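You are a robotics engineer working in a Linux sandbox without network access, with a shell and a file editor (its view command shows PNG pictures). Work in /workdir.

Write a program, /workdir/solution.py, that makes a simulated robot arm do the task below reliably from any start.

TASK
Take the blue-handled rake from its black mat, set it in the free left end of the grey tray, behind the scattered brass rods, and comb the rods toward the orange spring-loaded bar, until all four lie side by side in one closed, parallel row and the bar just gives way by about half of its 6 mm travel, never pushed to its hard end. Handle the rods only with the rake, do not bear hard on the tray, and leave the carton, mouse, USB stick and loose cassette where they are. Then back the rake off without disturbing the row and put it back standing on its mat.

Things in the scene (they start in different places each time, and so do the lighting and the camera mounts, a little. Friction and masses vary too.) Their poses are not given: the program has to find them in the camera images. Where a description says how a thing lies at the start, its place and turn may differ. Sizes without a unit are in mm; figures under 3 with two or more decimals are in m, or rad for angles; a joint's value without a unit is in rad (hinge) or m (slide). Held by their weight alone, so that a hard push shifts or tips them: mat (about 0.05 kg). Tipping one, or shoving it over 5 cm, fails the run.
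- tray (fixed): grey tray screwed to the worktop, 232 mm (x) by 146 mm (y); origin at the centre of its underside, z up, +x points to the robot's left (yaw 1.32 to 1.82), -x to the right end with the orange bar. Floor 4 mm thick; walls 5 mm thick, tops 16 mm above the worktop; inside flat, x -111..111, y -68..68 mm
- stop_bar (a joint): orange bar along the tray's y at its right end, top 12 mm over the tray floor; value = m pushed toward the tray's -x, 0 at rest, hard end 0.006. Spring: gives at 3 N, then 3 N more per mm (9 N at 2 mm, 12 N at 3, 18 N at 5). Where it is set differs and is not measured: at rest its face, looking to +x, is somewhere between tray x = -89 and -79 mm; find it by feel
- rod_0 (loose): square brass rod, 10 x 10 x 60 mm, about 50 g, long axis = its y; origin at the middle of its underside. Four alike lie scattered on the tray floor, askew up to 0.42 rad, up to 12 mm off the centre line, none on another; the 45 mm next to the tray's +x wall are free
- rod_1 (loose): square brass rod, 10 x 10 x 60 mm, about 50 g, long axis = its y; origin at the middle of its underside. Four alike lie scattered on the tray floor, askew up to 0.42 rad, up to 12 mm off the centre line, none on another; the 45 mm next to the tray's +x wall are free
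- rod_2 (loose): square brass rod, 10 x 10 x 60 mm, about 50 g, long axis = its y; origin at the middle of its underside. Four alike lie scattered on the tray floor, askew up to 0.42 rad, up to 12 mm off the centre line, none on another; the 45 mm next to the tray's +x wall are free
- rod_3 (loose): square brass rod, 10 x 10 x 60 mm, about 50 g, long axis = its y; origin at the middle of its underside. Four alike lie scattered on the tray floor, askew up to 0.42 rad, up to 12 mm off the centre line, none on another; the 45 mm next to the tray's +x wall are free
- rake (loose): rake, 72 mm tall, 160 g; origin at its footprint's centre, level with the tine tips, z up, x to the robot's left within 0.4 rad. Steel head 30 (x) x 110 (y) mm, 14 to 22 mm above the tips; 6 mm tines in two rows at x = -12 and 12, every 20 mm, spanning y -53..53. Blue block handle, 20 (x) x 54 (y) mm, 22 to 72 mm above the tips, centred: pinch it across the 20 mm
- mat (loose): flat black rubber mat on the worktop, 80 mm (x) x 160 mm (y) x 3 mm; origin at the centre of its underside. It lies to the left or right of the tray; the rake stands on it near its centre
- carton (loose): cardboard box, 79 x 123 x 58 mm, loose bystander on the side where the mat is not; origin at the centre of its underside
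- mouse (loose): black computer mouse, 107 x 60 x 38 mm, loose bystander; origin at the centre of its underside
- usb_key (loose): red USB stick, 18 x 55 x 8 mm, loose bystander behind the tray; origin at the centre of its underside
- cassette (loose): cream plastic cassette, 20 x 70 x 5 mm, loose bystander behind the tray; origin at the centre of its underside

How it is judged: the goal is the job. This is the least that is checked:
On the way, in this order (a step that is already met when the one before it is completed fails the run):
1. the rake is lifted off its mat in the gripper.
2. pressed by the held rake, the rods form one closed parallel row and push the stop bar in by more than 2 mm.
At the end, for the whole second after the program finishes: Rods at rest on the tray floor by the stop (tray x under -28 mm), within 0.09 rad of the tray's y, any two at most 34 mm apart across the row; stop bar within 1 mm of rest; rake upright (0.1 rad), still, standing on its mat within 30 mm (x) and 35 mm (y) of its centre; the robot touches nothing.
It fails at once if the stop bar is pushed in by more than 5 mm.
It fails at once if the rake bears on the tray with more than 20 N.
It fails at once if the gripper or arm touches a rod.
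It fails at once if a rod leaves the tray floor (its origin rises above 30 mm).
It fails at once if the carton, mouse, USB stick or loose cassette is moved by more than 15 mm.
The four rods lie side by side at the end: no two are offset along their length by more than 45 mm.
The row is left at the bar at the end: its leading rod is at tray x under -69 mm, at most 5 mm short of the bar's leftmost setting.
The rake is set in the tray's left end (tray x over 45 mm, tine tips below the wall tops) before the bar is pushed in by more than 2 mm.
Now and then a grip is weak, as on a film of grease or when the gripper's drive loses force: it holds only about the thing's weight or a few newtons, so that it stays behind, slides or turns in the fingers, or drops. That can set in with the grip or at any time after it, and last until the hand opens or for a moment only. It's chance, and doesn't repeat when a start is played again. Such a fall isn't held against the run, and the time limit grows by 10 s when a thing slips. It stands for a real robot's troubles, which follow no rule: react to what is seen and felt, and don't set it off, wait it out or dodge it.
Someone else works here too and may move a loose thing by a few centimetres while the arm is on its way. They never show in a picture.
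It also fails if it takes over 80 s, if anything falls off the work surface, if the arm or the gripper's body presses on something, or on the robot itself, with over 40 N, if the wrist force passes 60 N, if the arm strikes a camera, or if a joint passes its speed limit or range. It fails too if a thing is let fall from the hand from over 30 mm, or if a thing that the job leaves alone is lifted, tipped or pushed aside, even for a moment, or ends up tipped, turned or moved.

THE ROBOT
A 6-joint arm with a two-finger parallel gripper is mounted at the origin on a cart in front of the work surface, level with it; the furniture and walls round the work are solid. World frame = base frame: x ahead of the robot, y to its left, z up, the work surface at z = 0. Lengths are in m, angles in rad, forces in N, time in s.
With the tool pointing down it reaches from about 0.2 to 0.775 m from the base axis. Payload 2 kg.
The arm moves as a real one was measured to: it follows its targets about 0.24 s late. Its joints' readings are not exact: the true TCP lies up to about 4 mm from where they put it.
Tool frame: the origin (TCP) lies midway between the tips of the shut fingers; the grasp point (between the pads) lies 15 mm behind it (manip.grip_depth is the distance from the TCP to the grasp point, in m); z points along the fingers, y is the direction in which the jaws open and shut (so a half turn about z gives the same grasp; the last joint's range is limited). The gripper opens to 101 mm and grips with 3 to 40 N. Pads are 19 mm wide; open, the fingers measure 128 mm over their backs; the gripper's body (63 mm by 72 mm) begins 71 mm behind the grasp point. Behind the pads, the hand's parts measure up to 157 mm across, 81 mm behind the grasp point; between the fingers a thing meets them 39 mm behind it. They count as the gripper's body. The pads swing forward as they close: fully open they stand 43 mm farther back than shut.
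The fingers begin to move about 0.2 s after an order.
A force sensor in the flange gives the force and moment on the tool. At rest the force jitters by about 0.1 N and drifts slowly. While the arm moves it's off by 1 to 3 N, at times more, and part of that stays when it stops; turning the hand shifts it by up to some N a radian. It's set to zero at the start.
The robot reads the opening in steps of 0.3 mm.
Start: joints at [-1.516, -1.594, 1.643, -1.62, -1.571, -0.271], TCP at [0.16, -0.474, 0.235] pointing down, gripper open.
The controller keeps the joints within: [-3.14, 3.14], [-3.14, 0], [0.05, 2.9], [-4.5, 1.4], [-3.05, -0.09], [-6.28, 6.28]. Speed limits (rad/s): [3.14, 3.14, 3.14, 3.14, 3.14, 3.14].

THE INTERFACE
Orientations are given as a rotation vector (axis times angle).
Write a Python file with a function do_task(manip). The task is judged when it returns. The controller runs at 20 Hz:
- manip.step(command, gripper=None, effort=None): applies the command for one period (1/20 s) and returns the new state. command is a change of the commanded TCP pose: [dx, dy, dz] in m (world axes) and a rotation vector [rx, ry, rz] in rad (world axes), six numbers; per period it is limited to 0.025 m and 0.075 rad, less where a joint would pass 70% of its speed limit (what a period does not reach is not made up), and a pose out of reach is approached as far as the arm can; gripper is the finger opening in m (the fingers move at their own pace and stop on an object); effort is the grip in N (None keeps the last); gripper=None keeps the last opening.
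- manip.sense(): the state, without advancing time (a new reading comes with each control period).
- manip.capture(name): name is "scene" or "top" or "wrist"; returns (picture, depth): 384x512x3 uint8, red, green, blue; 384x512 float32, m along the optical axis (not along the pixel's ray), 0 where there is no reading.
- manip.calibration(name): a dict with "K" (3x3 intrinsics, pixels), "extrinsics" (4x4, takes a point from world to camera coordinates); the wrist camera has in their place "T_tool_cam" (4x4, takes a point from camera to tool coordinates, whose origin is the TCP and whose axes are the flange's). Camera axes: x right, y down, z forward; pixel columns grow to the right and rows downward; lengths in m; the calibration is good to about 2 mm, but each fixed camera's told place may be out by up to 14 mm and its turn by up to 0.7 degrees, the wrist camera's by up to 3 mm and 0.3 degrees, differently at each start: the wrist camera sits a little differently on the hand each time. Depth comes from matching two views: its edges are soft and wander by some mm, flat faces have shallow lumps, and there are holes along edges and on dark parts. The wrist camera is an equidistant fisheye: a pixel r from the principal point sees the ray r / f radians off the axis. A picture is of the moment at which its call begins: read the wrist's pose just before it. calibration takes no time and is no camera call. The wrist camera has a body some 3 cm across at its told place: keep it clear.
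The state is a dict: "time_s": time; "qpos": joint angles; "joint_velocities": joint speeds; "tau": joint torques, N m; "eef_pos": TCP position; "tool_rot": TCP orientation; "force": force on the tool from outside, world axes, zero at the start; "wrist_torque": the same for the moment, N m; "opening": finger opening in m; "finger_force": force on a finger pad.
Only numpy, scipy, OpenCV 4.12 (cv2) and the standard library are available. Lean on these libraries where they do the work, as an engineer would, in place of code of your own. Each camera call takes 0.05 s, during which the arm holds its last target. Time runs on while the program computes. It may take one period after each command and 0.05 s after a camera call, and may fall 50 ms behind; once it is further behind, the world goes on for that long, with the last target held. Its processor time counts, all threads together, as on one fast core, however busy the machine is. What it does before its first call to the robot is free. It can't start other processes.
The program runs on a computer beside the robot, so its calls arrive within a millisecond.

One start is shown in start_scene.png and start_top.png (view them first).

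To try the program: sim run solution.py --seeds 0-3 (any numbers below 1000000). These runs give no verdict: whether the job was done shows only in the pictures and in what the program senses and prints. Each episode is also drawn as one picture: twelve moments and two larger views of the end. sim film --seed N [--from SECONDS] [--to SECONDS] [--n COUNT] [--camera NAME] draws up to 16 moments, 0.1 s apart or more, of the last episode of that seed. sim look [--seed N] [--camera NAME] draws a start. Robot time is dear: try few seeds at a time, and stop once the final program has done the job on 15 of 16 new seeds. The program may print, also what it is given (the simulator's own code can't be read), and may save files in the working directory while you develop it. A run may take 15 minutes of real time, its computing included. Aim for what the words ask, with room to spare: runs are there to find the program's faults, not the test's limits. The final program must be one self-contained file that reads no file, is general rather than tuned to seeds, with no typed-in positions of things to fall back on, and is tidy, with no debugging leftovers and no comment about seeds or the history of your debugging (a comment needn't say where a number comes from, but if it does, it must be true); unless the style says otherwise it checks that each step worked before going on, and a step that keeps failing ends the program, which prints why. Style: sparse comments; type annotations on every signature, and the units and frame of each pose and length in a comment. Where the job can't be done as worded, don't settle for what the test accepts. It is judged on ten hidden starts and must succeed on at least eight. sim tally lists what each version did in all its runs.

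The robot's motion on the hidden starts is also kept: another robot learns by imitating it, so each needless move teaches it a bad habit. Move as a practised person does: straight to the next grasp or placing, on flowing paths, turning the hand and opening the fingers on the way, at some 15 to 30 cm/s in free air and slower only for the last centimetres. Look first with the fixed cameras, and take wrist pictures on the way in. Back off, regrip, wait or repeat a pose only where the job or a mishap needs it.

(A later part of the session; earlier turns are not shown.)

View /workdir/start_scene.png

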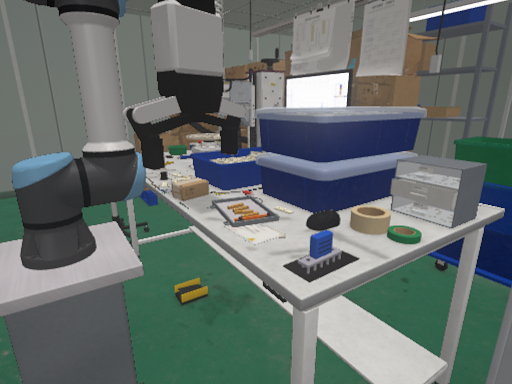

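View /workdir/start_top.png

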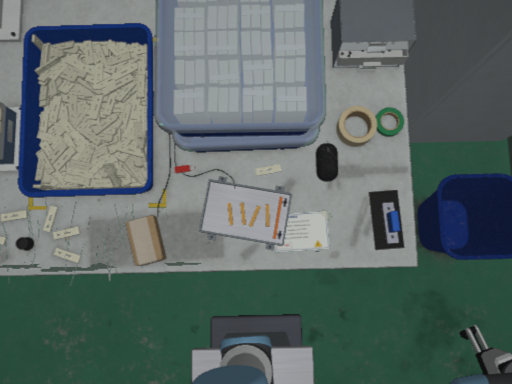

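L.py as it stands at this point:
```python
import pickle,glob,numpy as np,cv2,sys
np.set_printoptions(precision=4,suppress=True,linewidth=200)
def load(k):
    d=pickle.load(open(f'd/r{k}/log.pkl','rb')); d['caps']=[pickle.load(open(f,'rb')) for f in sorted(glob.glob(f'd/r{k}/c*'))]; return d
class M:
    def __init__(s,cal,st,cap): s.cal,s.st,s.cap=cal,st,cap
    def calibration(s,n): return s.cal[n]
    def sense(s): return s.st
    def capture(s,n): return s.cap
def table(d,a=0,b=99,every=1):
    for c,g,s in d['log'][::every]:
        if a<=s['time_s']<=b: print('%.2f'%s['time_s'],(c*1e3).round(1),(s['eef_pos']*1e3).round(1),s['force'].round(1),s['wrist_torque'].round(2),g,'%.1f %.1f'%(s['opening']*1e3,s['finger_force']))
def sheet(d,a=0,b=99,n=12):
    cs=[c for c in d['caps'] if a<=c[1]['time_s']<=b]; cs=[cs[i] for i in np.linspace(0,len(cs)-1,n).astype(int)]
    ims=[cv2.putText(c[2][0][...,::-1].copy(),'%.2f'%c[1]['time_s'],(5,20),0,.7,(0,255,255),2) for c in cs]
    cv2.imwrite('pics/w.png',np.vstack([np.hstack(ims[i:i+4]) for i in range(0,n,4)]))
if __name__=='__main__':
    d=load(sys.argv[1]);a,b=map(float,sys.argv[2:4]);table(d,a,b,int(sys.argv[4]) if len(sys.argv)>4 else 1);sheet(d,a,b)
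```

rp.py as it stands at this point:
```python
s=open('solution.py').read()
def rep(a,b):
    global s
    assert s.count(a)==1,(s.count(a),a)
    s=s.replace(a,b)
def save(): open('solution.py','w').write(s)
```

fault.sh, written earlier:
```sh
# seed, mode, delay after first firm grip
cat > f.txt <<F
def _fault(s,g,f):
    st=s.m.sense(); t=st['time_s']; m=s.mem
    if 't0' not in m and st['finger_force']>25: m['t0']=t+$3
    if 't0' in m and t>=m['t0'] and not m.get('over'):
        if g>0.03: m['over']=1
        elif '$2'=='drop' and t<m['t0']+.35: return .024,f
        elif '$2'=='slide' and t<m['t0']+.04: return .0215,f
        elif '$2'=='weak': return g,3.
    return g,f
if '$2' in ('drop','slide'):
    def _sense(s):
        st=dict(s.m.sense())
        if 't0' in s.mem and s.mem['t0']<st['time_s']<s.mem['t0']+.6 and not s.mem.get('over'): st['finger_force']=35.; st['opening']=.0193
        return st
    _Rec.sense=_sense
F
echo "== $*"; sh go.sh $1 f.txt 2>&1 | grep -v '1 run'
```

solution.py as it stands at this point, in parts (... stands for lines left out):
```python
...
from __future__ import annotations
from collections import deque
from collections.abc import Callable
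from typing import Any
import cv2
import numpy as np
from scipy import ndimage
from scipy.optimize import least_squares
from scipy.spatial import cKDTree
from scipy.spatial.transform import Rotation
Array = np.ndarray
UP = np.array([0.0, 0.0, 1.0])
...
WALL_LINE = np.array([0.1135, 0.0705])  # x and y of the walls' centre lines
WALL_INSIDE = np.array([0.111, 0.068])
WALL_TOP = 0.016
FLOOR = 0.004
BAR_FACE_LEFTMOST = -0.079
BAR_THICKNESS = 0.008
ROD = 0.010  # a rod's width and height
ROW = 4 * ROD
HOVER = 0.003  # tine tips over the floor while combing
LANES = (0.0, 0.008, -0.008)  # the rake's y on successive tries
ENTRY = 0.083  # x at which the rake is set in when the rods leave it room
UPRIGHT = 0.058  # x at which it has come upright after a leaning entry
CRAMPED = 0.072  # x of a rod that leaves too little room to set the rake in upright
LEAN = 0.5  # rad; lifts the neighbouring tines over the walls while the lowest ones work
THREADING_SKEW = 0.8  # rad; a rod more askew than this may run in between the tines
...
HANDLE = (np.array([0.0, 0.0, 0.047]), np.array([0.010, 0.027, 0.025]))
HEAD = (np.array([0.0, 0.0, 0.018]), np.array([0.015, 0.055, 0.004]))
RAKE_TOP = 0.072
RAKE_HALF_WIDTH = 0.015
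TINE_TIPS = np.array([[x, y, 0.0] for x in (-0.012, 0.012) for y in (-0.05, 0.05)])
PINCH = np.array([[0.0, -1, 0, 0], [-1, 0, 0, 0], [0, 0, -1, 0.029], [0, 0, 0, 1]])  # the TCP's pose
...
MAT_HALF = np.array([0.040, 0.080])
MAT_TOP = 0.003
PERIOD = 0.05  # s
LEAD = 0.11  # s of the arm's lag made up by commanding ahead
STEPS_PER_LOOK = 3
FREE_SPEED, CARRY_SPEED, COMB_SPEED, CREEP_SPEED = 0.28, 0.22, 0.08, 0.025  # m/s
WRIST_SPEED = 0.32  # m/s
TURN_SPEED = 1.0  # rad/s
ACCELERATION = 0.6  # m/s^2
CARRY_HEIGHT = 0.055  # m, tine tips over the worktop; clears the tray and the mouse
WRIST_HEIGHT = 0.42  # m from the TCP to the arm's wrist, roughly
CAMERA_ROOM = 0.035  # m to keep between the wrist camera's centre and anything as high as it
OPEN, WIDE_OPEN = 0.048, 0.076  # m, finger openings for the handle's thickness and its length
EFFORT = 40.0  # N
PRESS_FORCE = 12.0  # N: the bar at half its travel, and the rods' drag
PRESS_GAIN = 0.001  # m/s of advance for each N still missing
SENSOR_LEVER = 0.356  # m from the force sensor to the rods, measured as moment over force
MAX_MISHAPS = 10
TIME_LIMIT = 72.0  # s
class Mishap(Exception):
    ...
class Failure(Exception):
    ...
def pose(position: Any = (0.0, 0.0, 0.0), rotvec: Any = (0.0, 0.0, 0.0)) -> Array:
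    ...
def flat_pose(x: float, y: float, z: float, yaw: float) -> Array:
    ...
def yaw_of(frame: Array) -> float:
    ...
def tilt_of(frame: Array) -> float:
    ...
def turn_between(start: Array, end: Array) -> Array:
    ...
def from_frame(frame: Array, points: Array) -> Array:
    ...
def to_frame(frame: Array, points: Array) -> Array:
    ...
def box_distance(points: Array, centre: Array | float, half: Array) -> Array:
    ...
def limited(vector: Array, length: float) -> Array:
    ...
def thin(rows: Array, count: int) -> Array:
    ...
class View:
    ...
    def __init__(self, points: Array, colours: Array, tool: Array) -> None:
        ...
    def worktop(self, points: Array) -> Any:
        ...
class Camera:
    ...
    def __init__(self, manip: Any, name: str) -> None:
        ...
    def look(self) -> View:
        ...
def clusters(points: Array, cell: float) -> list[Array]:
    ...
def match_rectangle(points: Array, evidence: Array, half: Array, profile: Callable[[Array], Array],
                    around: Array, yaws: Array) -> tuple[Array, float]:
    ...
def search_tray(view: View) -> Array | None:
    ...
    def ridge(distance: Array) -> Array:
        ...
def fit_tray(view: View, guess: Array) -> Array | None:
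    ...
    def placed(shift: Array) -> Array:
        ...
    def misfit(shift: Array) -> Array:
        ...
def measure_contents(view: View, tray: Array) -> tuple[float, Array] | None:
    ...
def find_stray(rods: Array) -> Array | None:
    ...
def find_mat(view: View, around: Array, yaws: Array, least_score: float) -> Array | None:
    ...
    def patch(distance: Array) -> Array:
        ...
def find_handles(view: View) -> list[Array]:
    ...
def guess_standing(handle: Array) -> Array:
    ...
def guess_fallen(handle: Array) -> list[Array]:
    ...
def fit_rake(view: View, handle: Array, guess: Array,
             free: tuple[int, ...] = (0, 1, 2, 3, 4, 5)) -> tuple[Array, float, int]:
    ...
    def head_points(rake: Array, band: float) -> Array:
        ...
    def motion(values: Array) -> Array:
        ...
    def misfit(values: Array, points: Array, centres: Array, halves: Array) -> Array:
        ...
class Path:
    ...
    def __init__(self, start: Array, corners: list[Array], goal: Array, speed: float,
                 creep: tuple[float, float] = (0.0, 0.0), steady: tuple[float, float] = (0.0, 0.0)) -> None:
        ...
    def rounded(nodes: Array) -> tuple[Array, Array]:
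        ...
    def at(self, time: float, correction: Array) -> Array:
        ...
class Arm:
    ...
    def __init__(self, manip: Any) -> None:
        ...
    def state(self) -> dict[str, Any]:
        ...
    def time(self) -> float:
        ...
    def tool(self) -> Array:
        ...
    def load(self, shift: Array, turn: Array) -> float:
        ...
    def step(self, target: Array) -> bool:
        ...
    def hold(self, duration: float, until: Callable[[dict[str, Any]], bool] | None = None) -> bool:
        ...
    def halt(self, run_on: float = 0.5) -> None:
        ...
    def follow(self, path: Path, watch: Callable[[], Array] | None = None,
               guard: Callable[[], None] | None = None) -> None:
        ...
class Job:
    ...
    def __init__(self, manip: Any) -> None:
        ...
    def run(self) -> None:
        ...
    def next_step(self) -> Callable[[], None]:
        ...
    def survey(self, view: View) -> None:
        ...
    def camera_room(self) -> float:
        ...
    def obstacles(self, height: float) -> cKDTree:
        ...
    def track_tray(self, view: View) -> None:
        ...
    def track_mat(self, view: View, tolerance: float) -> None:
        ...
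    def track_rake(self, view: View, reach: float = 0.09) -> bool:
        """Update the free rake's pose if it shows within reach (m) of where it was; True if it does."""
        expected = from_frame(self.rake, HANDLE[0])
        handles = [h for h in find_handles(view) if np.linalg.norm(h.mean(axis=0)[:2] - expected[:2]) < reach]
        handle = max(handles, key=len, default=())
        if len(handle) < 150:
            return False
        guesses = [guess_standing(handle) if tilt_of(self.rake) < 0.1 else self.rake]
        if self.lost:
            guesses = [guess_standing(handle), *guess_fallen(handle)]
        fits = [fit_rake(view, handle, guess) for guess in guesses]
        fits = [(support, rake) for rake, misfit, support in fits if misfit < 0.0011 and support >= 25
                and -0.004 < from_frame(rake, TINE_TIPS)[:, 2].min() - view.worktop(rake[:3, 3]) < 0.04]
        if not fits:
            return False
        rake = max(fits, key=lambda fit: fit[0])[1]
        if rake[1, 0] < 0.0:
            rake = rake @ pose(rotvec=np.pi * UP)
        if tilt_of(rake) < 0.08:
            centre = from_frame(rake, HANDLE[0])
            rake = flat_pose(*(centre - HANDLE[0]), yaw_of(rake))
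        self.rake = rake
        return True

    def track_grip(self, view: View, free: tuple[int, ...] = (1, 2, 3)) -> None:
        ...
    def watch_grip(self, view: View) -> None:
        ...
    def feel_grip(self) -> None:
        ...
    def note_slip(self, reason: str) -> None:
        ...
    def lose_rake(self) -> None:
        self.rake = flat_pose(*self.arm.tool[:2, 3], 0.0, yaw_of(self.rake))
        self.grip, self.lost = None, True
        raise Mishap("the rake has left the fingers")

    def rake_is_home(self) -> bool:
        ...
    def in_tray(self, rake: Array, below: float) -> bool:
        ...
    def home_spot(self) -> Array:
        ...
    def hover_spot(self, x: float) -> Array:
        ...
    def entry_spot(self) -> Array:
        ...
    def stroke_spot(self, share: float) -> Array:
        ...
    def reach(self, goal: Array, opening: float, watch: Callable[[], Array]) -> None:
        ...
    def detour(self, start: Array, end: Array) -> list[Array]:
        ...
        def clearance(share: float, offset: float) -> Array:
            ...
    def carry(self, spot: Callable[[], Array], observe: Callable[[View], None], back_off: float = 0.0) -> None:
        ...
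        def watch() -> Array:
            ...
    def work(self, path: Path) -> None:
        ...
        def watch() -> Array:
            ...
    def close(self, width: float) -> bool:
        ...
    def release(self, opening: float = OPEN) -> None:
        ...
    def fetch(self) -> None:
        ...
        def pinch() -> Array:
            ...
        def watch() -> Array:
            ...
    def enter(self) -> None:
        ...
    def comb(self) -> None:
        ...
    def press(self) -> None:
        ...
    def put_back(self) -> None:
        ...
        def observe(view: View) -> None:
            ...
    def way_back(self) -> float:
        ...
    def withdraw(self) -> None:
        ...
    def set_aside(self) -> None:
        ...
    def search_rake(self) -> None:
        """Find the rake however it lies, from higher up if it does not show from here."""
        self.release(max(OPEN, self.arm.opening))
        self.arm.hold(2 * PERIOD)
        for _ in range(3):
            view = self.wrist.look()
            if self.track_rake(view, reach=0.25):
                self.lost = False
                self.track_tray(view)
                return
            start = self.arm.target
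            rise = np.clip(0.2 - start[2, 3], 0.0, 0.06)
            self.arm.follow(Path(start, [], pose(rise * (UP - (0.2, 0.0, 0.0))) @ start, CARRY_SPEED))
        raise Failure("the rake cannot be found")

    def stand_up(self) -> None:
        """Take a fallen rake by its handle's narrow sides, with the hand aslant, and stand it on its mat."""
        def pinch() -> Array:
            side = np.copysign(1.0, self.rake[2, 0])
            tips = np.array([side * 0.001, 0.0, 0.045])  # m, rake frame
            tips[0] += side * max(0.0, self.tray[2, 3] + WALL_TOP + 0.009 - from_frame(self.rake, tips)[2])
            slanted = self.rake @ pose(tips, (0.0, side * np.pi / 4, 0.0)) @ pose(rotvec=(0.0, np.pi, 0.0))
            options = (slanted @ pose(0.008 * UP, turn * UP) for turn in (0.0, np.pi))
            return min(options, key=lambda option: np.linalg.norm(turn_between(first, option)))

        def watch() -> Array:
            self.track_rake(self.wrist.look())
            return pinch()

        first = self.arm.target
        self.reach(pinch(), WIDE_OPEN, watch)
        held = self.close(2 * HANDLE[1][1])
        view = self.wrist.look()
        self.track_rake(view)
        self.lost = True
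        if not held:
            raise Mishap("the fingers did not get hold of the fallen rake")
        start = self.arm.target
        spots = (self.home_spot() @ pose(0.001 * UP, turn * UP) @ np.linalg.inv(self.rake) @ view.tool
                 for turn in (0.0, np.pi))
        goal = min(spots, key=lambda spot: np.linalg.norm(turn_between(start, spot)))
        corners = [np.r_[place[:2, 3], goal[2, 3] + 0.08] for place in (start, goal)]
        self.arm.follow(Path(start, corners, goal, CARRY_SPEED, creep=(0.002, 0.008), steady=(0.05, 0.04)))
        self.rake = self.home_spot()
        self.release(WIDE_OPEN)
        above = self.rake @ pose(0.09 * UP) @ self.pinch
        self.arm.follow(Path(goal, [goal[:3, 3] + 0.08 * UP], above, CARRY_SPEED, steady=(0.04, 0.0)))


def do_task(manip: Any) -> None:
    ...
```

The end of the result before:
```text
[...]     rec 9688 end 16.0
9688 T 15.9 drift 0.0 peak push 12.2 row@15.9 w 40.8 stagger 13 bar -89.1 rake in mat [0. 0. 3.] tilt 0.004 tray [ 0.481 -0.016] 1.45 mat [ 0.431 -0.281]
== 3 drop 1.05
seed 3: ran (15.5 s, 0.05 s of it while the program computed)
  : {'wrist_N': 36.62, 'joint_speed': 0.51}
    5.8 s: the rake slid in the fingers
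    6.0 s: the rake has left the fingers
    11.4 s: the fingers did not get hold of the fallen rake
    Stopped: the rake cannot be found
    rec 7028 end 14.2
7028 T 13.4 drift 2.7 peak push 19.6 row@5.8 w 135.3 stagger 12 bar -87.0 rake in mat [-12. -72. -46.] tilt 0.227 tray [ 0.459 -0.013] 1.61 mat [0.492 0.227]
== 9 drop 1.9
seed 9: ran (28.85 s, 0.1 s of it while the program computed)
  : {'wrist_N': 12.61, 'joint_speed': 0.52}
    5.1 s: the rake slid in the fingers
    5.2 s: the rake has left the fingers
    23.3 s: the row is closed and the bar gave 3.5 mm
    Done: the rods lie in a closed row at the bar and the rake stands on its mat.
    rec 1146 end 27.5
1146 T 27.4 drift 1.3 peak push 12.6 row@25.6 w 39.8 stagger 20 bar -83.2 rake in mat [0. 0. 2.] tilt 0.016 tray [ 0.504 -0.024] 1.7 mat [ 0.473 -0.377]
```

```bash
cd /workdir; sim film --seed 3 --from 5.3 --to 14.2 --n 16 --camera scene; python3 L.py 7028 5.3 15 3; cp pics/w.png pics/w3.png; python3 L.py 1146 4.6 20 1000; ls -t pics | head -3
```

View /workdir/pics/w3.png

View /workdir/pics/w.png

```text
picture: /workdir/pics/part_1_3.png
5.30 [454.7 151.9  87.2] [453.3 205.1  85.5] [-2.2  1.3 -2.3] [0.19 0.05 0.01] 0.0 19.3 35.0
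5.50 [456.4 107.9  87.4] [455.1 161.7  87. ] [-2.7  1.  -2.9] [ 0.16  0.04 -0.01] 0.024 19.3 35.0
5.70 [457.9  73.6  74.1] [457.1 118.2  86.4] [-2.6  1.7  0.7] [0.06 0.03 0.  ] 0.024 23.4 0.0
5.95 [458.   84.6  75.8] [458.   83.   75.2] [-2.1 -0.4 -0.9] [-0.1   0.02  0.  ] 0.0 24.1 0.0
6.10 [458.   84.6  75.8] [458.   83.2  75.2] [-2.1  0.4 -0.6] [0.02 0.01 0.  ] 0.048 12.7 0.0
6.25 [458.   84.6  75.8] [458.   84.1  75.6] [-2.5  0.1  0. ] [ 0.02  0.02 -0.  ] 0.048 17.5 0.0
6.40 [458.   84.6  75.8] [458.   84.5  75.7] [-2.1  0.3 -0.1] [0.02 0.02 0.01] 0.048 36.8 0.0
6.60 [457.7  84.6  77.5] [458.   84.6  75.8] [-2.3  0.4  0.1] [ 0.02  0.01 -0.01] 0.048 47.8 0.0
6.75 [454.6  84.6  92.8] [457.5  84.6  77.4] [-1.9  0.5 -0.8] [0.02 0.01 0.  ] 0.048 47.8 0.0
6.90 [449.   84.6 120.5] [455.5  84.6  87.6] [-2.1  0.1 -2.1] [ 0.01  0.02 -0.  ] 0.048 47.8 0.0
7.05 [445.8  84.6 136.8] [452.   84.6 107.8] [-1.7 -0.  -0.8] [ 0.01  0.03 -0.01] 0.048 47.8 0.0
7.20 [445.6  84.6 137.6] [448.5  84.6 126. ] [-2.  -0.  -0.3] [0.02 0.04 0.  ] 0.048 48.2 0.0
7.40 [445.7  84.6 137.5] [446.5  84.6 134.7] [-2.6 -0.1 -1.2] [ 0.01  0.04 -0.  ] 0.048 48.2 0.0
7.55 [442.6  84.6 152.8] [445.7  84.6 137.2] [-2.  -0.2 -2. ] [ 0.    0.02 -0.  ] 0.048 48.2 0.0
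7.70 [437.   84.6 180.5] [443.6  84.6 147.5] [-2.3 -0.4 -1.6] [0.01 0.01 0.01] 0.048 48.2 0.0
7.85 [433.8  84.6 196.8] [440.   84.6 167.8] [-2.6 -0.9 -0.4] [ 0.01  0.03 -0.01] 0.048 48.2 0.0
8.00 [433.6  84.6 197.6] [436.5  84.6 186. ] [-3.   0.  -0.6] [ 0.01  0.04 -0.01] 0.048 48.2 0.0
8.20 [434.   85.3 195.4] [434.4  84.6 194.6] [-2.4 -0.4 -1.4] [ 0.02  0.04 -0.  ] 0.076 48.2 0.0
8.40 [434.5  91.5 192. ] [434.2  85.7 194.6] [-2.4 -1.1 -0.4] [ 0.07  0.1  -0.03] 0.076 53.0 0.0
8.60 [435.6 104.9 184.6] [434.6  91.9 191.1] [-2.   0.3 -0.5] [ 0.21  0.2  -0.  ] 0.076 75.7 0.0
8.80 [437.1 123.9 174.2] [435.6 104.3 184.1] [-2.3  0.3 -0.8] [ 0.36  0.27 -0.01] 0.076 76.0 0.0
9.00 [438.9 147.1 161.6] [437.1 122.2 174.3] [-0.9 -0.3 -1.4] [ 0.52  0.33 -0.  ] 0.076 76.0 0.0
9.20 [440.7 172.2 147.8] [438.9 144.5 162.1] [-1.5  0.2 -1.1] [ 0.66  0.34 -0.01] 0.076 76.0 0.0
9.40 [442.7 194.8 133.6] [440.6 168.6 148.9] [-1.  0. -1.] [0.82 0.37 0.01] 0.076 76.0 0.0
9.60 [444.5 211.6 116.9] [442.5 190.8 134.6] [-0.8 -0.  -0.7] [0.97 0.35 0.02] 0.076 76.0 0.0
9.80 [445.9 218.5  97.6] [444.2 207.7 118.1] [-0.6  0.3 -0.9] [1.13 0.3  0.02] 0.076 76.0 0.0
10.00 [447.3 212.8  76.3] [445.6 215.2  99.1] [ 0.3 -0.2 -2.1] [1.28 0.23 0.02] 0.076 76.0 0.0
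10.20 [449.5 181.9  42.4] [447.5 210.   76.8] [-0.1 -0.3 -1.4] [1.41 0.13 0.01] 0.076 76.0 0.0
10.40 [451.3 159.3  24.7] [449.7 186.9  48.9] [ 0.1 -0.3 -2.1] [1.4  0.1  0.01] 0.076 76.0 0.0
10.60 [451.9 157.   22.9] [451.1 166.1  30.4] [ 0.2 -1.2 -1.7] [ 1.37  0.1  -0.  ] 0.076 76.0 0.0
10.75 [452.  158.   23.8] [451.6 159.9  25.3] [ 0.7 -1.1 -1.7] [1.37 0.1  0.01] 0.076 76.0 0.0
10.90 [452.  158.   23.8] [451.9 158.4  24.1] [ 0.1 -0.8 -1. ] [ 1.36  0.09 -0.  ] 0.0 76.0 0.0
11.05 [452.  158.   23.8] [451.9 158.1  23.9] [ 0.3 -0.7 -0.9] [1.37 0.09 0.  ] 0.0 64.7 0.0
11.20 [452.  158.   23.8] [452.2 158.   24.2] [-1.9 -0.9 20.5] [-3.83 -0.29 -0.53] 0.0 46.1 10.9
11.40 [452.6 158.   24.8] [453.2 158.1  25.8] [-6.1  3.  26.7] [-4.82  0.2  -1.4 ] 0.0 35.8 32.6
11.55 [452.6 158.   24.8] [453.7 158.   26.6] [-6.6  2.1 29.3] [-5.76  0.25 -1.51] 0.048 28.6 34.0
11.70 [452.6 158.   24.8] [453.  157.8  25.9] [-3.3 -2.3  8.2] [-1.36  0.3  -0.76] 0.048 39.9 5.0
11.90 [452.3 158.   26.5] [452.6 158.   25. ] [-1.1 -1.8  1.1] [ 0.59  0.21 -0.3 ] 0.048 47.8 1.3
12.05 [449.2 158.   41.9] [452.2 158.   26.5] [ 0.1 -1.3 -2.2] [ 1.45  0.09 -0.  ] 0.048 48.2 0.0
12.20 [443.7 158.   69.5] [450.1 158.   36.6] [-0.1 -1.  -2.3] [1.46 0.09 0.01] 0.048 48.2 0.0
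12.35 [440.4 158.   85.8] [446.4 158.2  56.9] [ 0.2 -0.7 -1.6] [ 1.38  0.1  -0.  ] 0.048 48.2 0.0
12.50 [440.2 158.   86.6] [442.9 158.3  75. ] [ 0.4 -0.9 -1.2] [ 1.32  0.11 -0.01] 0.048 48.2 0.0
12.75 [439.6 158.   89.7] [440.8 158.1  84.1] [ 0.2 -1.6 -1.8] [1.39 0.1  0.  ] 0.048 48.2 0.0
12.90 [435.5 158.  110.2] [439.8 158.   88.2] [ 0.6 -0.5 -2.8] [1.46 0.08 0.01] 0.048 48.2 0.0
13.05 [430.1 158.  137.4] [437.1 158.1 102.4] [ 0.5 -0.8 -2.4] [1.46 0.09 0.01] 0.048 48.2 0.0
13.20 [428.1 158.  147.4] [433.2 158.3 123.8] [ 0.2 -0.8 -1.4] [1.35 0.09 0.01] 0.048 48.2 0.0
13.35 [428.5 158.  145.5] [430.2 158.3 138.8] [ 0.3 -1.3 -1.1] [ 1.34  0.1  -0.  ] 0.048 48.2 0.0
13.55 [427.6 158.  149.7] [428.8 158.1 144.2] [ 0.4 -0.6 -1.9] [1.41 0.09 0.01] 0.048 48.2 0.0
13.70 [423.5 158.  170.2] [427.8 158.  148.4] [ 0.5 -0.9 -2.2] [1.45 0.08 0.02] 0.048 48.2 0.0
13.85 [418.5 158.  195.4] [425.1 158.1 162.5] [ 0.3 -1.9 -2.7] [1.45 0.08 0.02] 0.048 48.2 0.0
14.00 [417.  158.  202.8] [421.4 158.3 182.6] [-0.  -0.5 -1. ] [ 1.33  0.1  -0.  ] 0.048 48.2 0.0
14.15 [417.5 158.  200.3] [418.8 158.2 195.5] [-0.4 -0.8 -1. ] [ 1.32  0.11 -0.01] 0.048 48.2 0.0
w.png
w3.png
part_1_3.png
```

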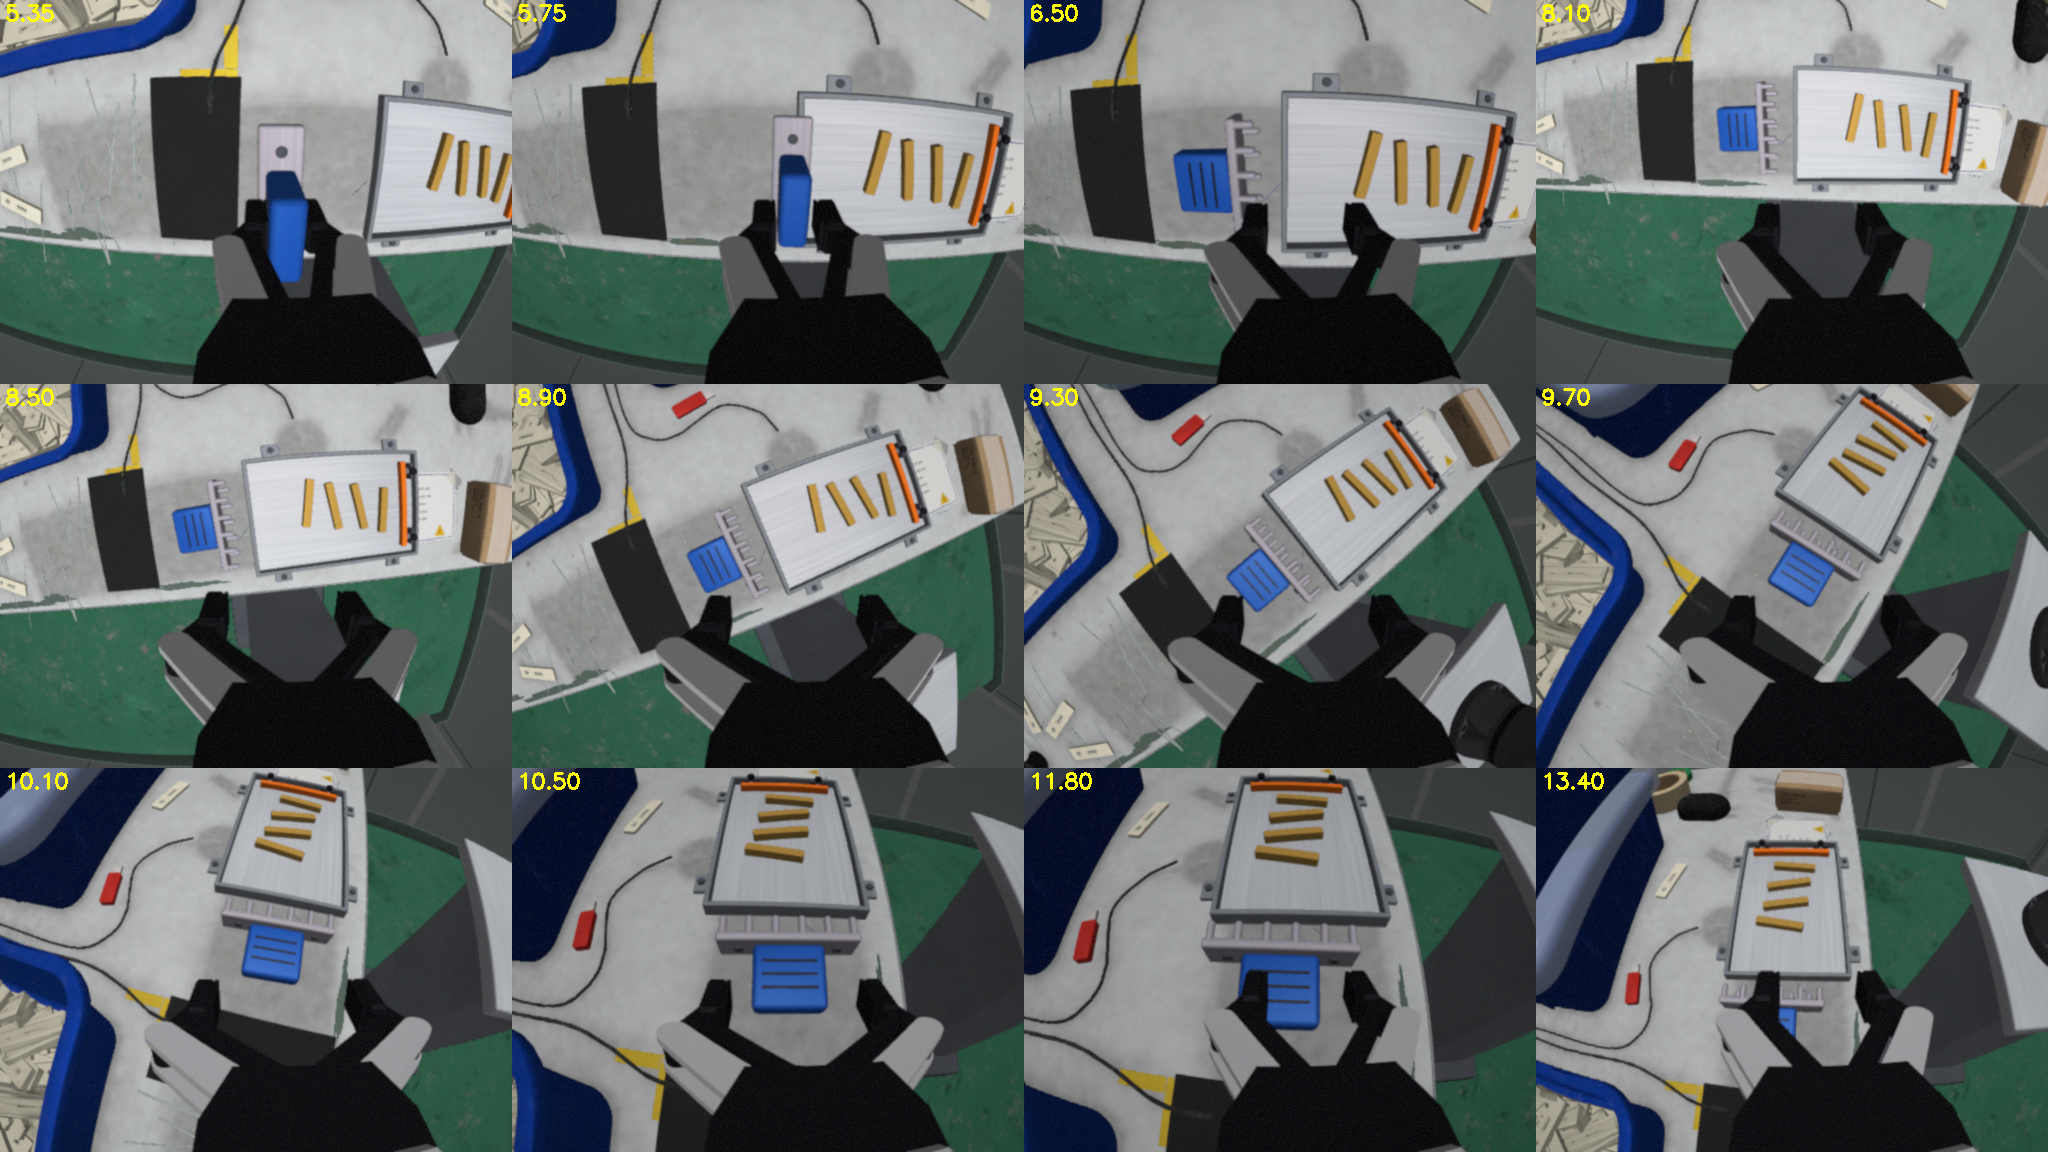

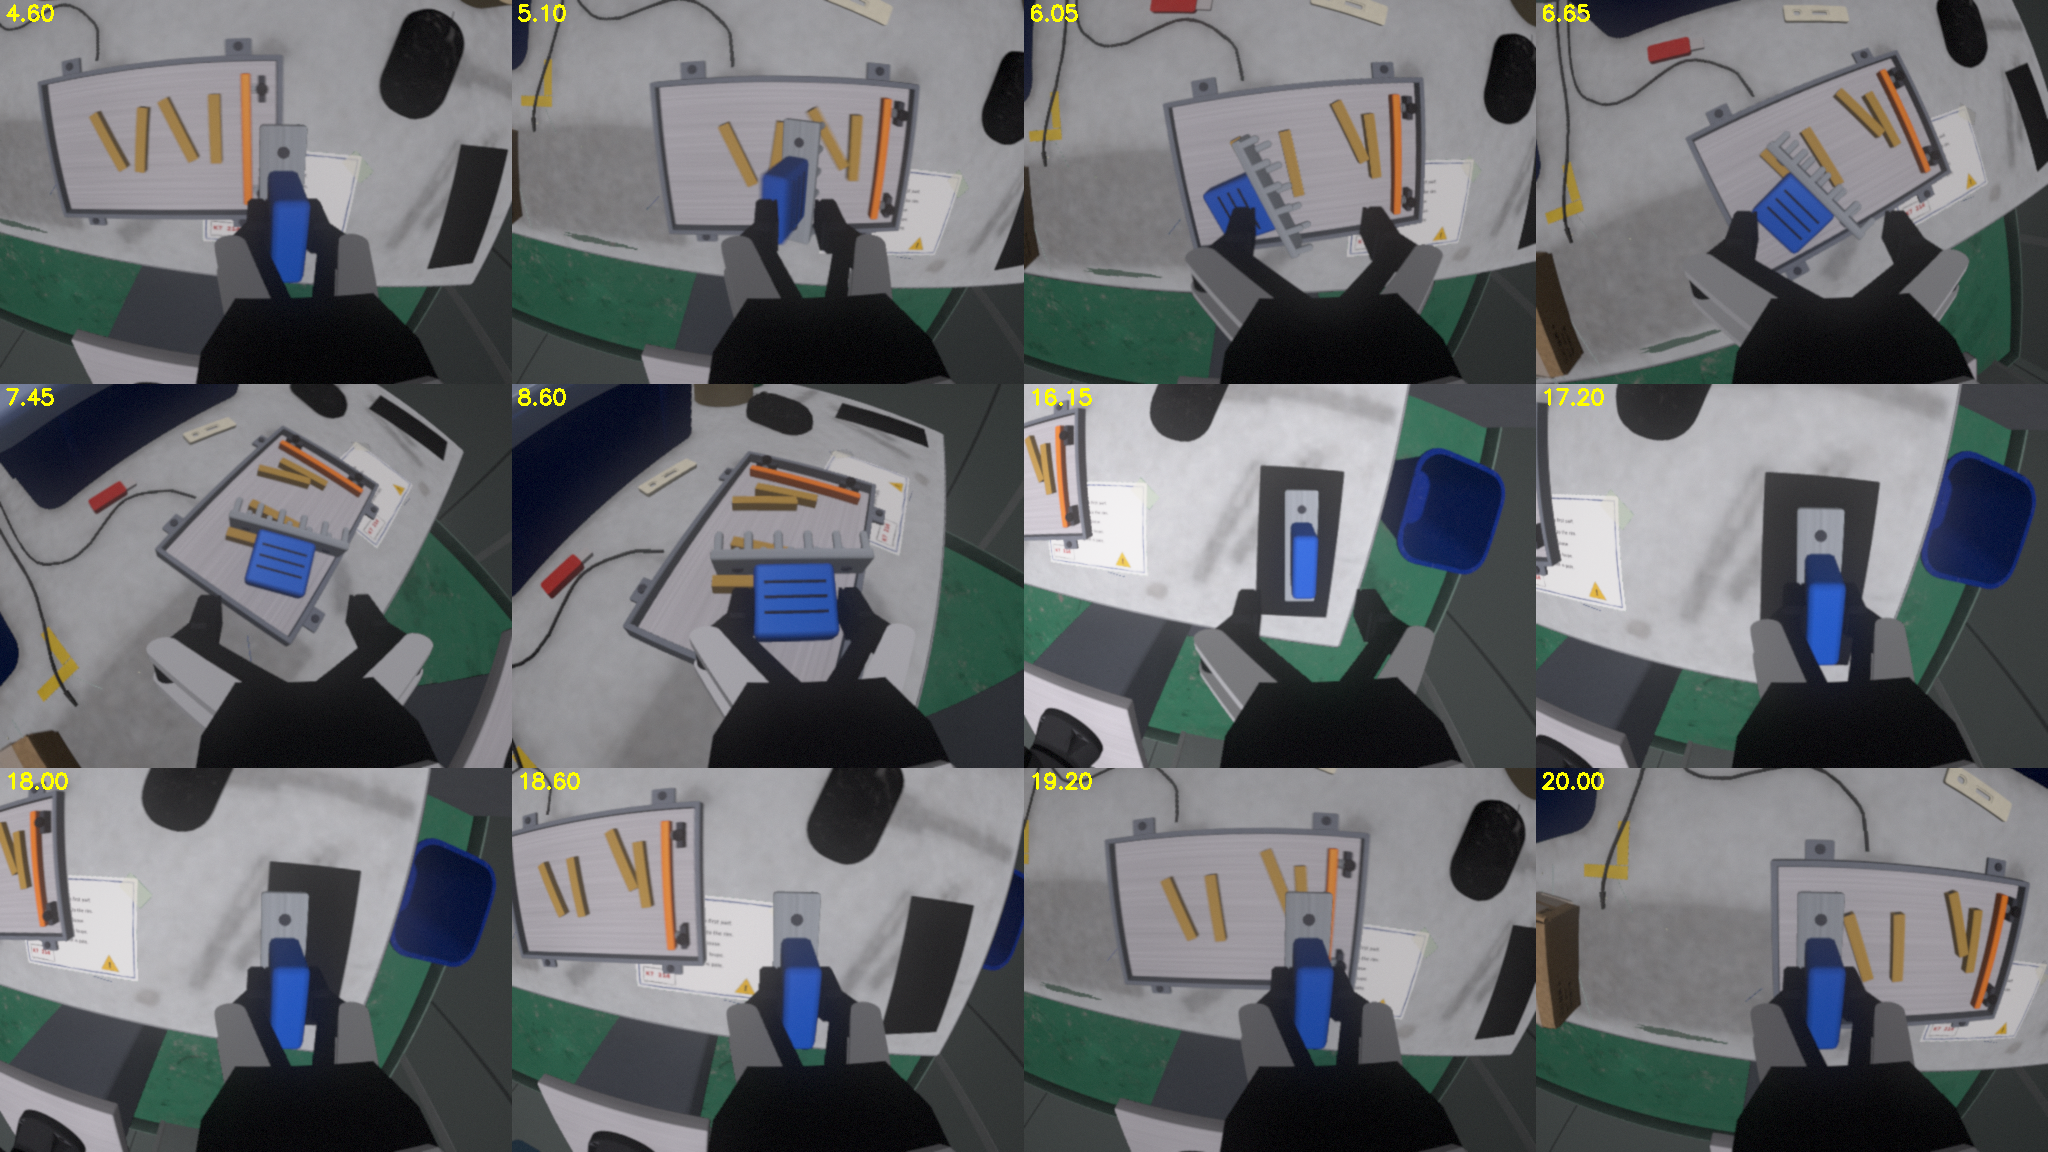

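```bash
cd /workdir; cat > t7.py <<'E'
from L import *
from solution import *
import time
for k,a,b in (('7028',6.2,14),('1146',5.5,9)):
    d=load(k)
    for n,s,cap in d['caps']:
        if not a<s['time_s']<b: continue
        v=Camera(M(d['cal'],s,cap),n).look(); hs=[h for h in find_handles(v) if h[:,0].mean()<.54]
        if not hs: print(s['time_s'],'none'); continue
        h=max(hs,key=len); out=[]; t=time.time()
        for g in [guess_standing(h),*guess_fallen(h)]:
            r,e,sup=fit_rake(v,h,g); out.append('t%.2f e%.1f s%d z%.0f'%(tilt_of(r),e*1e3,sup,1e3*(from_frame(r,TINE_TIPS)[:,2].min()-v.worktop(r[:3,3]))))
        print('%.2f'%s['time_s'],len(h),' | '.join(out),round(time.time()-t,2))
E
python3 t7.py
```

```text
6.50 802 t0.08 e1.8 s0 z-51 | t1.47 e0.4 s0 z-6 | t1.58 e0.4 s11 z-5 | t1.66 e0.5 s145 z3 | t1.58 e0.4 s24 z-4 0.09
7.30 575 t0.08 e1.5 s0 z-51 | t1.47 e0.4 s0 z-6 | t1.57 e0.5 s16 z-5 | t1.67 e0.5 s137 z4 | t1.58 e0.5 s19 z-4 0.06
8.10 426 t0.11 e1.6 s0 z-50 | t1.58 e0.5 s12 z-4 | t1.47 e0.5 s0 z-5 | t1.57 e0.5 s9 z-4 | t1.66 e0.6 s96 z4 0.07
8.30 412 t0.08 e1.6 s0 z-50 | t1.47 e0.5 s0 z-5 | t1.58 e0.6 s11 z-4 | t1.66 e0.6 s91 z4 | t1.57 e0.6 s18 z-5 0.05
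8.50 415 t0.09 e1.5 s0 z-50 | t1.57 e0.5 s15 z-4 | t1.47 e0.5 s0 z-5 | t1.57 e0.5 s8 z-4 | t1.66 e0.6 s97 z4 0.06
8.70 426 t0.08 e1.7 s0 z-50 | t1.56 e0.6 s6 z-4 | t1.67 e0.6 s97 z4 | t1.59 e0.6 s10 z-3 | t1.48 e0.5 s0 z-5 0.08
8.90 456 t0.06 e1.4 s0 z-51 | t1.48 e0.5 s3 z-5 | t1.56 e0.5 s23 z-5 | t1.66 e0.6 s93 z4 | t1.58 e0.5 s15 z-4 0.07
9.10 461 t0.06 e1.2 s0 z-51 | t1.49 e0.5 s1 z-4 | t1.56 e0.5 s12 z-3 | t1.65 e0.6 s100 z4 | t1.58 e0.4 s16 z-3 0.06
9.30 527 t0.07 e2.1 s0 z-50 | t1.48 e0.4 s0 z-4 | t1.57 e0.5 s21 z-3 | t1.66 e0.6 s101 z5 | t1.57 e0.5 s8 z-4 0.06
9.50 554 t0.08 e1.8 s0 z-51 | t1.57 e0.5 s22 z-4 | t1.49 e0.5 s0 z-4 | t1.57 e0.5 s13 z-3 | t1.66 e0.5 s111 z4 0.07
9.70 590 t0.05 e2.2 s0 z-51 | t1.66 e0.5 s109 z5 | t1.58 e0.4 s19 z-3 | t1.49 e0.4 s0 z-5 | t1.56 e0.4 s15 z-4 0.07
9.90 655 t0.07 e2.1 s0 z-52 | t1.57 e0.5 s17 z-4 | t1.47 e0.5 s0 z-5 | t1.57 e0.5 s13 z-4 | t1.66 e0.5 s112 z5 0.06
10.10 740 t0.03 e2.3 s0 z-51 | t1.48 e0.5 s2 z-5 | t1.56 e0.5 s14 z-4 | t1.66 e0.5 s130 z5 | t1.58 e0.5 s18 z-4 0.07
10.30 912 t0.04 e2.5 s0 z-52 | t1.57 e0.5 s31 z-5 | t1.46 e0.5 s1 z-5 | t1.56 e0.5 s23 z-4 | t1.67 e0.5 s143 z5 0.07
10.50 1194 t0.04 e2.1 s0 z-51 | t1.67 e0.5 s200 z5 | t1.59 e0.6 s23 z-4 | t1.47 e0.5 s4 z-5 | t1.55 e0.5 s27 z-5 0.08
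11.30 1114 t0.10 e1.2 s0 z-54 | t1.58 e0.6 s33 z-3 | t1.47 e0.5 s5 z-5 | t1.56 e0.6 s33 z-4 | t1.67 e0.5 s226 z5 0.07
11.80 1047 t0.10 e0.9 s0 z-54 | t1.58 e0.6 s55 z-4 | t1.48 e0.5 s6 z-5 | t1.55 e0.5 s35 z-4 | t1.66 e0.5 s217 z5 0.08
12.60 356 t0.10 e0.6 s0 z-53 | t1.49 e0.7 s2 z-5 | t0.13 e0.9 s16 z-6 | t1.66 e0.7 s5 z4 | t3.06 e0.7 s0 z90 0.13
13.40 82 t0.23 e0.5 s0 z-52 | t1.41 e0.7 s0 z-13 | t1.48 e0.8 s20 z-10 | t1.75 e0.9 s13 z1 | t1.73 e0.7 s3 z3 0.09
5.65 577 t0.29 e1.0 s0 z-49 | t1.49 e0.5 s58 z-7 | t1.30 e0.7 s43 z-7 | t1.62 e0.7 s88 z-1 | t1.82 e0.6 s242 z19 0.12
5.85 576 t0.28 e0.9 s0 z-48 | t1.49 e0.6 s79 z-6 | t1.30 e0.6 s41 z-7 | t1.63 e0.6 s96 z-0 | t1.82 e0.5 s246 z19 0.14
6.05 503 t0.27 e1.2 s0 z-50 | t1.64 e0.7 s37 z-1 | t1.30 e0.6 s0 z-4 | t1.53 e0.8 s77 z-5 | t1.83 e0.6 s227 z21 0.13
6.25 591 t0.21 e1.0 s0 z-42 | t1.63 e0.5 s31 z3 | t1.81 e0.6 s193 z20 | t1.51 e0.6 s56 z-4 | t1.33 e0.6 s45 z-6 0.18
6.45 735 t0.22 e0.9 s0 z-43 | t1.63 e0.5 s46 z1 | t1.82 e0.6 s176 z20 | t1.52 e0.6 s68 z-4 | t1.34 e0.6 s50 z-5 0.14
6.65 874 t0.19 e1.7 s0 z-43 | t1.62 e0.7 s52 z1 | t1.82 e0.7 s175 z18 | t1.53 e0.7 s32 z-4 | t1.32 e0.7 s51 z-6 0.13
6.85 871 t0.26 e1.7 s0 z-43 | t1.82 e0.6 s162 z19 | t1.51 e0.5 s33 z-5 | t1.31 e0.6 s49 z-6 | t1.62 e0.6 s79 z-1 0.1
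7.05 852 t1.31 e0.6 s43 z-6 | t1.63 e0.6 s72 z-0 | t1.81 e0.5 s171 z19 | t1.50 e0.5 s52 z-5 | t1.32 e0.6 s49 z-6 0.1
7.25 827 t1.32 e0.5 s31 z-5 | t1.82 e0.5 s195 z18 | t1.51 e0.5 s54 z-6 | t1.32 e0.7 s54 z-7 | t1.62 e0.6 s71 z-2 0.08
7.45 828 t1.31 e0.8 s55 z-6 | t1.82 e0.5 s219 z18 | t1.52 e0.6 s47 z-5 | t1.32 e0.6 s48 z-6 | t1.63 e0.6 s48 z1 0.11
7.65 887 t1.30 e0.7 s34 z-6 | t1.61 e0.6 s59 z-0 | t1.81 e0.5 s249 z18 | t1.52 e0.5 s49 z-4 | t1.32 e0.6 s19 z-5 0.13
7.85 1168 t1.30 e0.6 s35 z-5 | t1.82 e0.5 s333 z18 | t1.50 e0.6 s65 z-6 | t1.32 e0.5 s26 z-6 | t1.61 e0.5 s76 z-0 0.13
8.60 1557 t1.30 e0.6 s17 z-6 | t1.60 e0.5 s50 z-1 | t1.82 e0.4 s408 z19 | t1.50 e0.5 s39 z-6 | t1.31 e0.5 s19 z-4 0.13
```

```bash
cd /workdir; python3 - <<'E'
from rp import *
import rp
a=rp.s.index("        expected = from_frame(self.rake, HANDLE[0])"); b=rp.s.index("        if not fits:")
rep(rp.s[a:b],'''        expected = from_frame(self.rake, HANDLE[0])
        fits = []
        for handle in find_handles(view):
            if len(handle) < 150 or np.linalg.norm(handle.mean(axis=0)[:2] - expected[:2]) > reach:
                continue
            guesses = [guess_standing(handle) if tilt_of(self.rake) < 0.1 else self.rake]
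            if self.lost:
                guesses = [guess_standing(handle), *guess_fallen(handle)]
            for guess in guesses:
                rake, misfit, support = fit_rake(view, handle, guess)
                lowest = from_frame(rake, TINE_TIPS)[:, 2].min() - view.worktop(rake[:3, 3])
                if misfit < 0.0011 and support >= 40 and -0.002 < lowest < 0.035:
                    fits.append((support, rake))
''')
a=rp.s.index("        for _ in range(3):\n            view = self.wrist.look()"); b=rp.s.index("        held = self.close(2 * HANDLE[1][1])")
rep(rp.s[a:b],'''        lookouts = [flat_pose(self.rake[0, 3] + shift, self.rake[1, 3], 0.14, np.pi / 2) @ self.pinch
                    for shift in (-0.03, -0.1)]
        while not self.track_rake(view := self.wrist.look(), reach=0.25):
            if not lookouts:
                raise Failure("the rake cannot be found")
            start, goal = self.arm.target, lookouts.pop(0)
            rise = [np.r_[start[:2, 3], goal[2, 3]]] if start[2, 3] < goal[2, 3] - 0.03 else []
            self.arm.follow(Path(start, rise, goal, CARRY_SPEED, steady=(0.05, 0.0)))
        self.lost = False
        self.track_tray(view)

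    def stand_up(self) -> None:
        """Take a fallen rake by its handle's narrow sides, with the hand aslant, and stand it on its mat."""
        def watch() -> Array:
            nonlocal ground
            view = self.wrist.look()
            if self.track_rake(view):
                low = view.points[(view.height < 0.02) & ~view.blue]
                _, y, z = to_frame(self.rake, low).T
                ground = low[(np.abs(np.abs(y) - 0.042) < 0.012) & (np.abs(z - 0.055) < 0.02), 2].max(initial=ground)
            side = np.copysign(1.0, self.rake[2, 0])
            tips = HANDLE[0].copy()  # m, rake frame: between the pads' tips, which stand short of the TCP
            tips[0] = side * max(0.0, ground + 0.009 - from_frame(self.rake, tips)[2])
            slanted = self.rake @ pose(tips, (0.0, np.pi + side * np.pi / 4, 0.0))
            options = (slanted @ pose(0.008 * UP, turn * UP) for turn in (0.0, np.pi))
            return min(options, key=lambda option: np.linalg.norm(turn_between(first, option)))

        first, ground = self.arm.target, self.tray[2, 3]  # ground: world z (m) of what lies under the fingers
        self.reach(watch(), WIDE_OPEN, watch)
''')
rep('''        self.rake = flat_pose(*self.arm.tool[:2, 3], 0.0, yaw_of(self.rake))
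''','')
save()
E
sh fault.sh 3 drop 1.05; sh fault.sh 6 drop 7.0; sh fault.sh 8 drop 7.6; sh fault.sh 12 weak 3.8; sh fault.sh 13 slide 1.2
```

```text
== 3 drop 1.05
seed 3: ran (18.77 s, 0.12 s of it while the program computed)
  : {'wrist_N': 12.44, 'joint_speed': 0.31}
    5.9 s: the rake slid in the fingers
    13.4 s: the row is closed and the bar gave 3.2 mm
    Done: the rods lie in a closed row at the bar and the rake stands on its mat.
    rec 7028 end 17.48
7028 T 17.4 drift 0.1 peak push 12.7 row@14.6 w 39.7 stagger 10 bar -86.5 rake in mat [4. 0. 3.] tilt 0.014 tray [ 0.461 -0.016] 1.61 mat [0.458 0.263]
== 6 drop 7.0
seed 6: ran (13.98 s, 0.08 s of it while the program computed)
  : {'wrist_N': 12.71, 'joint_speed': 0.28}
    9.1 s: the row is closed and the bar gave 3.3 mm
    Done: the rods lie in a closed row at the bar and the rake stands on its mat.
    rec 8415 end 12.68
8415 T 12.6 drift 0.1 peak push 12.7 row@10.4 w 39.7 stagger 11 bar -78.4 rake in mat [0. 0. 2.] tilt 0.005 tray [ 0.519 -0.003] 1.5 mat [0.499 0.199]
== 8 drop 7.6
seed 8: ran (18.51 s, 0.26 s of it while the program computed)
  : {'wrist_N': 12.6, 'joint_speed': 0.2}
    9.2 s: the row is closed and the bar gave 3.0 mm
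    11.1 s: the rake slid in the fingers
    Done: the rods lie in a closed row at the bar and the rake stands on its mat.
    rec 1399 end 17.15
1399 T 17.1 drift 0.1 peak push 12.6 row@14.8 w 40.4 stagger 15 bar -80.7 rake in mat [4. 0. 3.] tilt 0.008 tray [0.526 0.045] 1.71 mat [ 0.485 -0.362]
== 12 weak 3.8
seed 12: ran (18.77 s, 0.37 s of it while the program computed)
  : {'wrist_N': 12.55, 'joint_speed': 0.21}
    7.0 s: the grip went weak
    13.3 s: the row is closed and the bar gave 3.2 mm
    Done: the rods lie in a closed row at the bar and the rake stands on its mat.
    rec 3927 end 17.38
3927 T 17.3 drift 0.0 peak push 12.7 row@15.4 w 39.7 stagger 16 bar -85.8 rake in mat [0. 0. 2.] tilt 0.006 tray [0.474 0.023] 1.4 mat [ 0.463 -0.304]
== 13 slide 1.2
seed 13: ran (16.72 s, 0.07 s of it while the program computed)
  : {'wrist_N': 12.55, 'joint_speed': 0.2}
    4.7 s: the rake slid in the fingers
    11.5 s: the row is closed and the bar gave 3.3 mm
    Done: the rods lie in a closed row at the bar and the rake stands on its mat.
    rec 1674 end 15.42
1674 T 15.4 drift 0.1 peak push 12.7 row@13.4 w 40.2 stagger 12 bar -89.0 rake in mat [-0. -4.  2.] tilt 0.014 tray [0.519 0.035] 1.44 mat [ 0.473 -0.264]
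```

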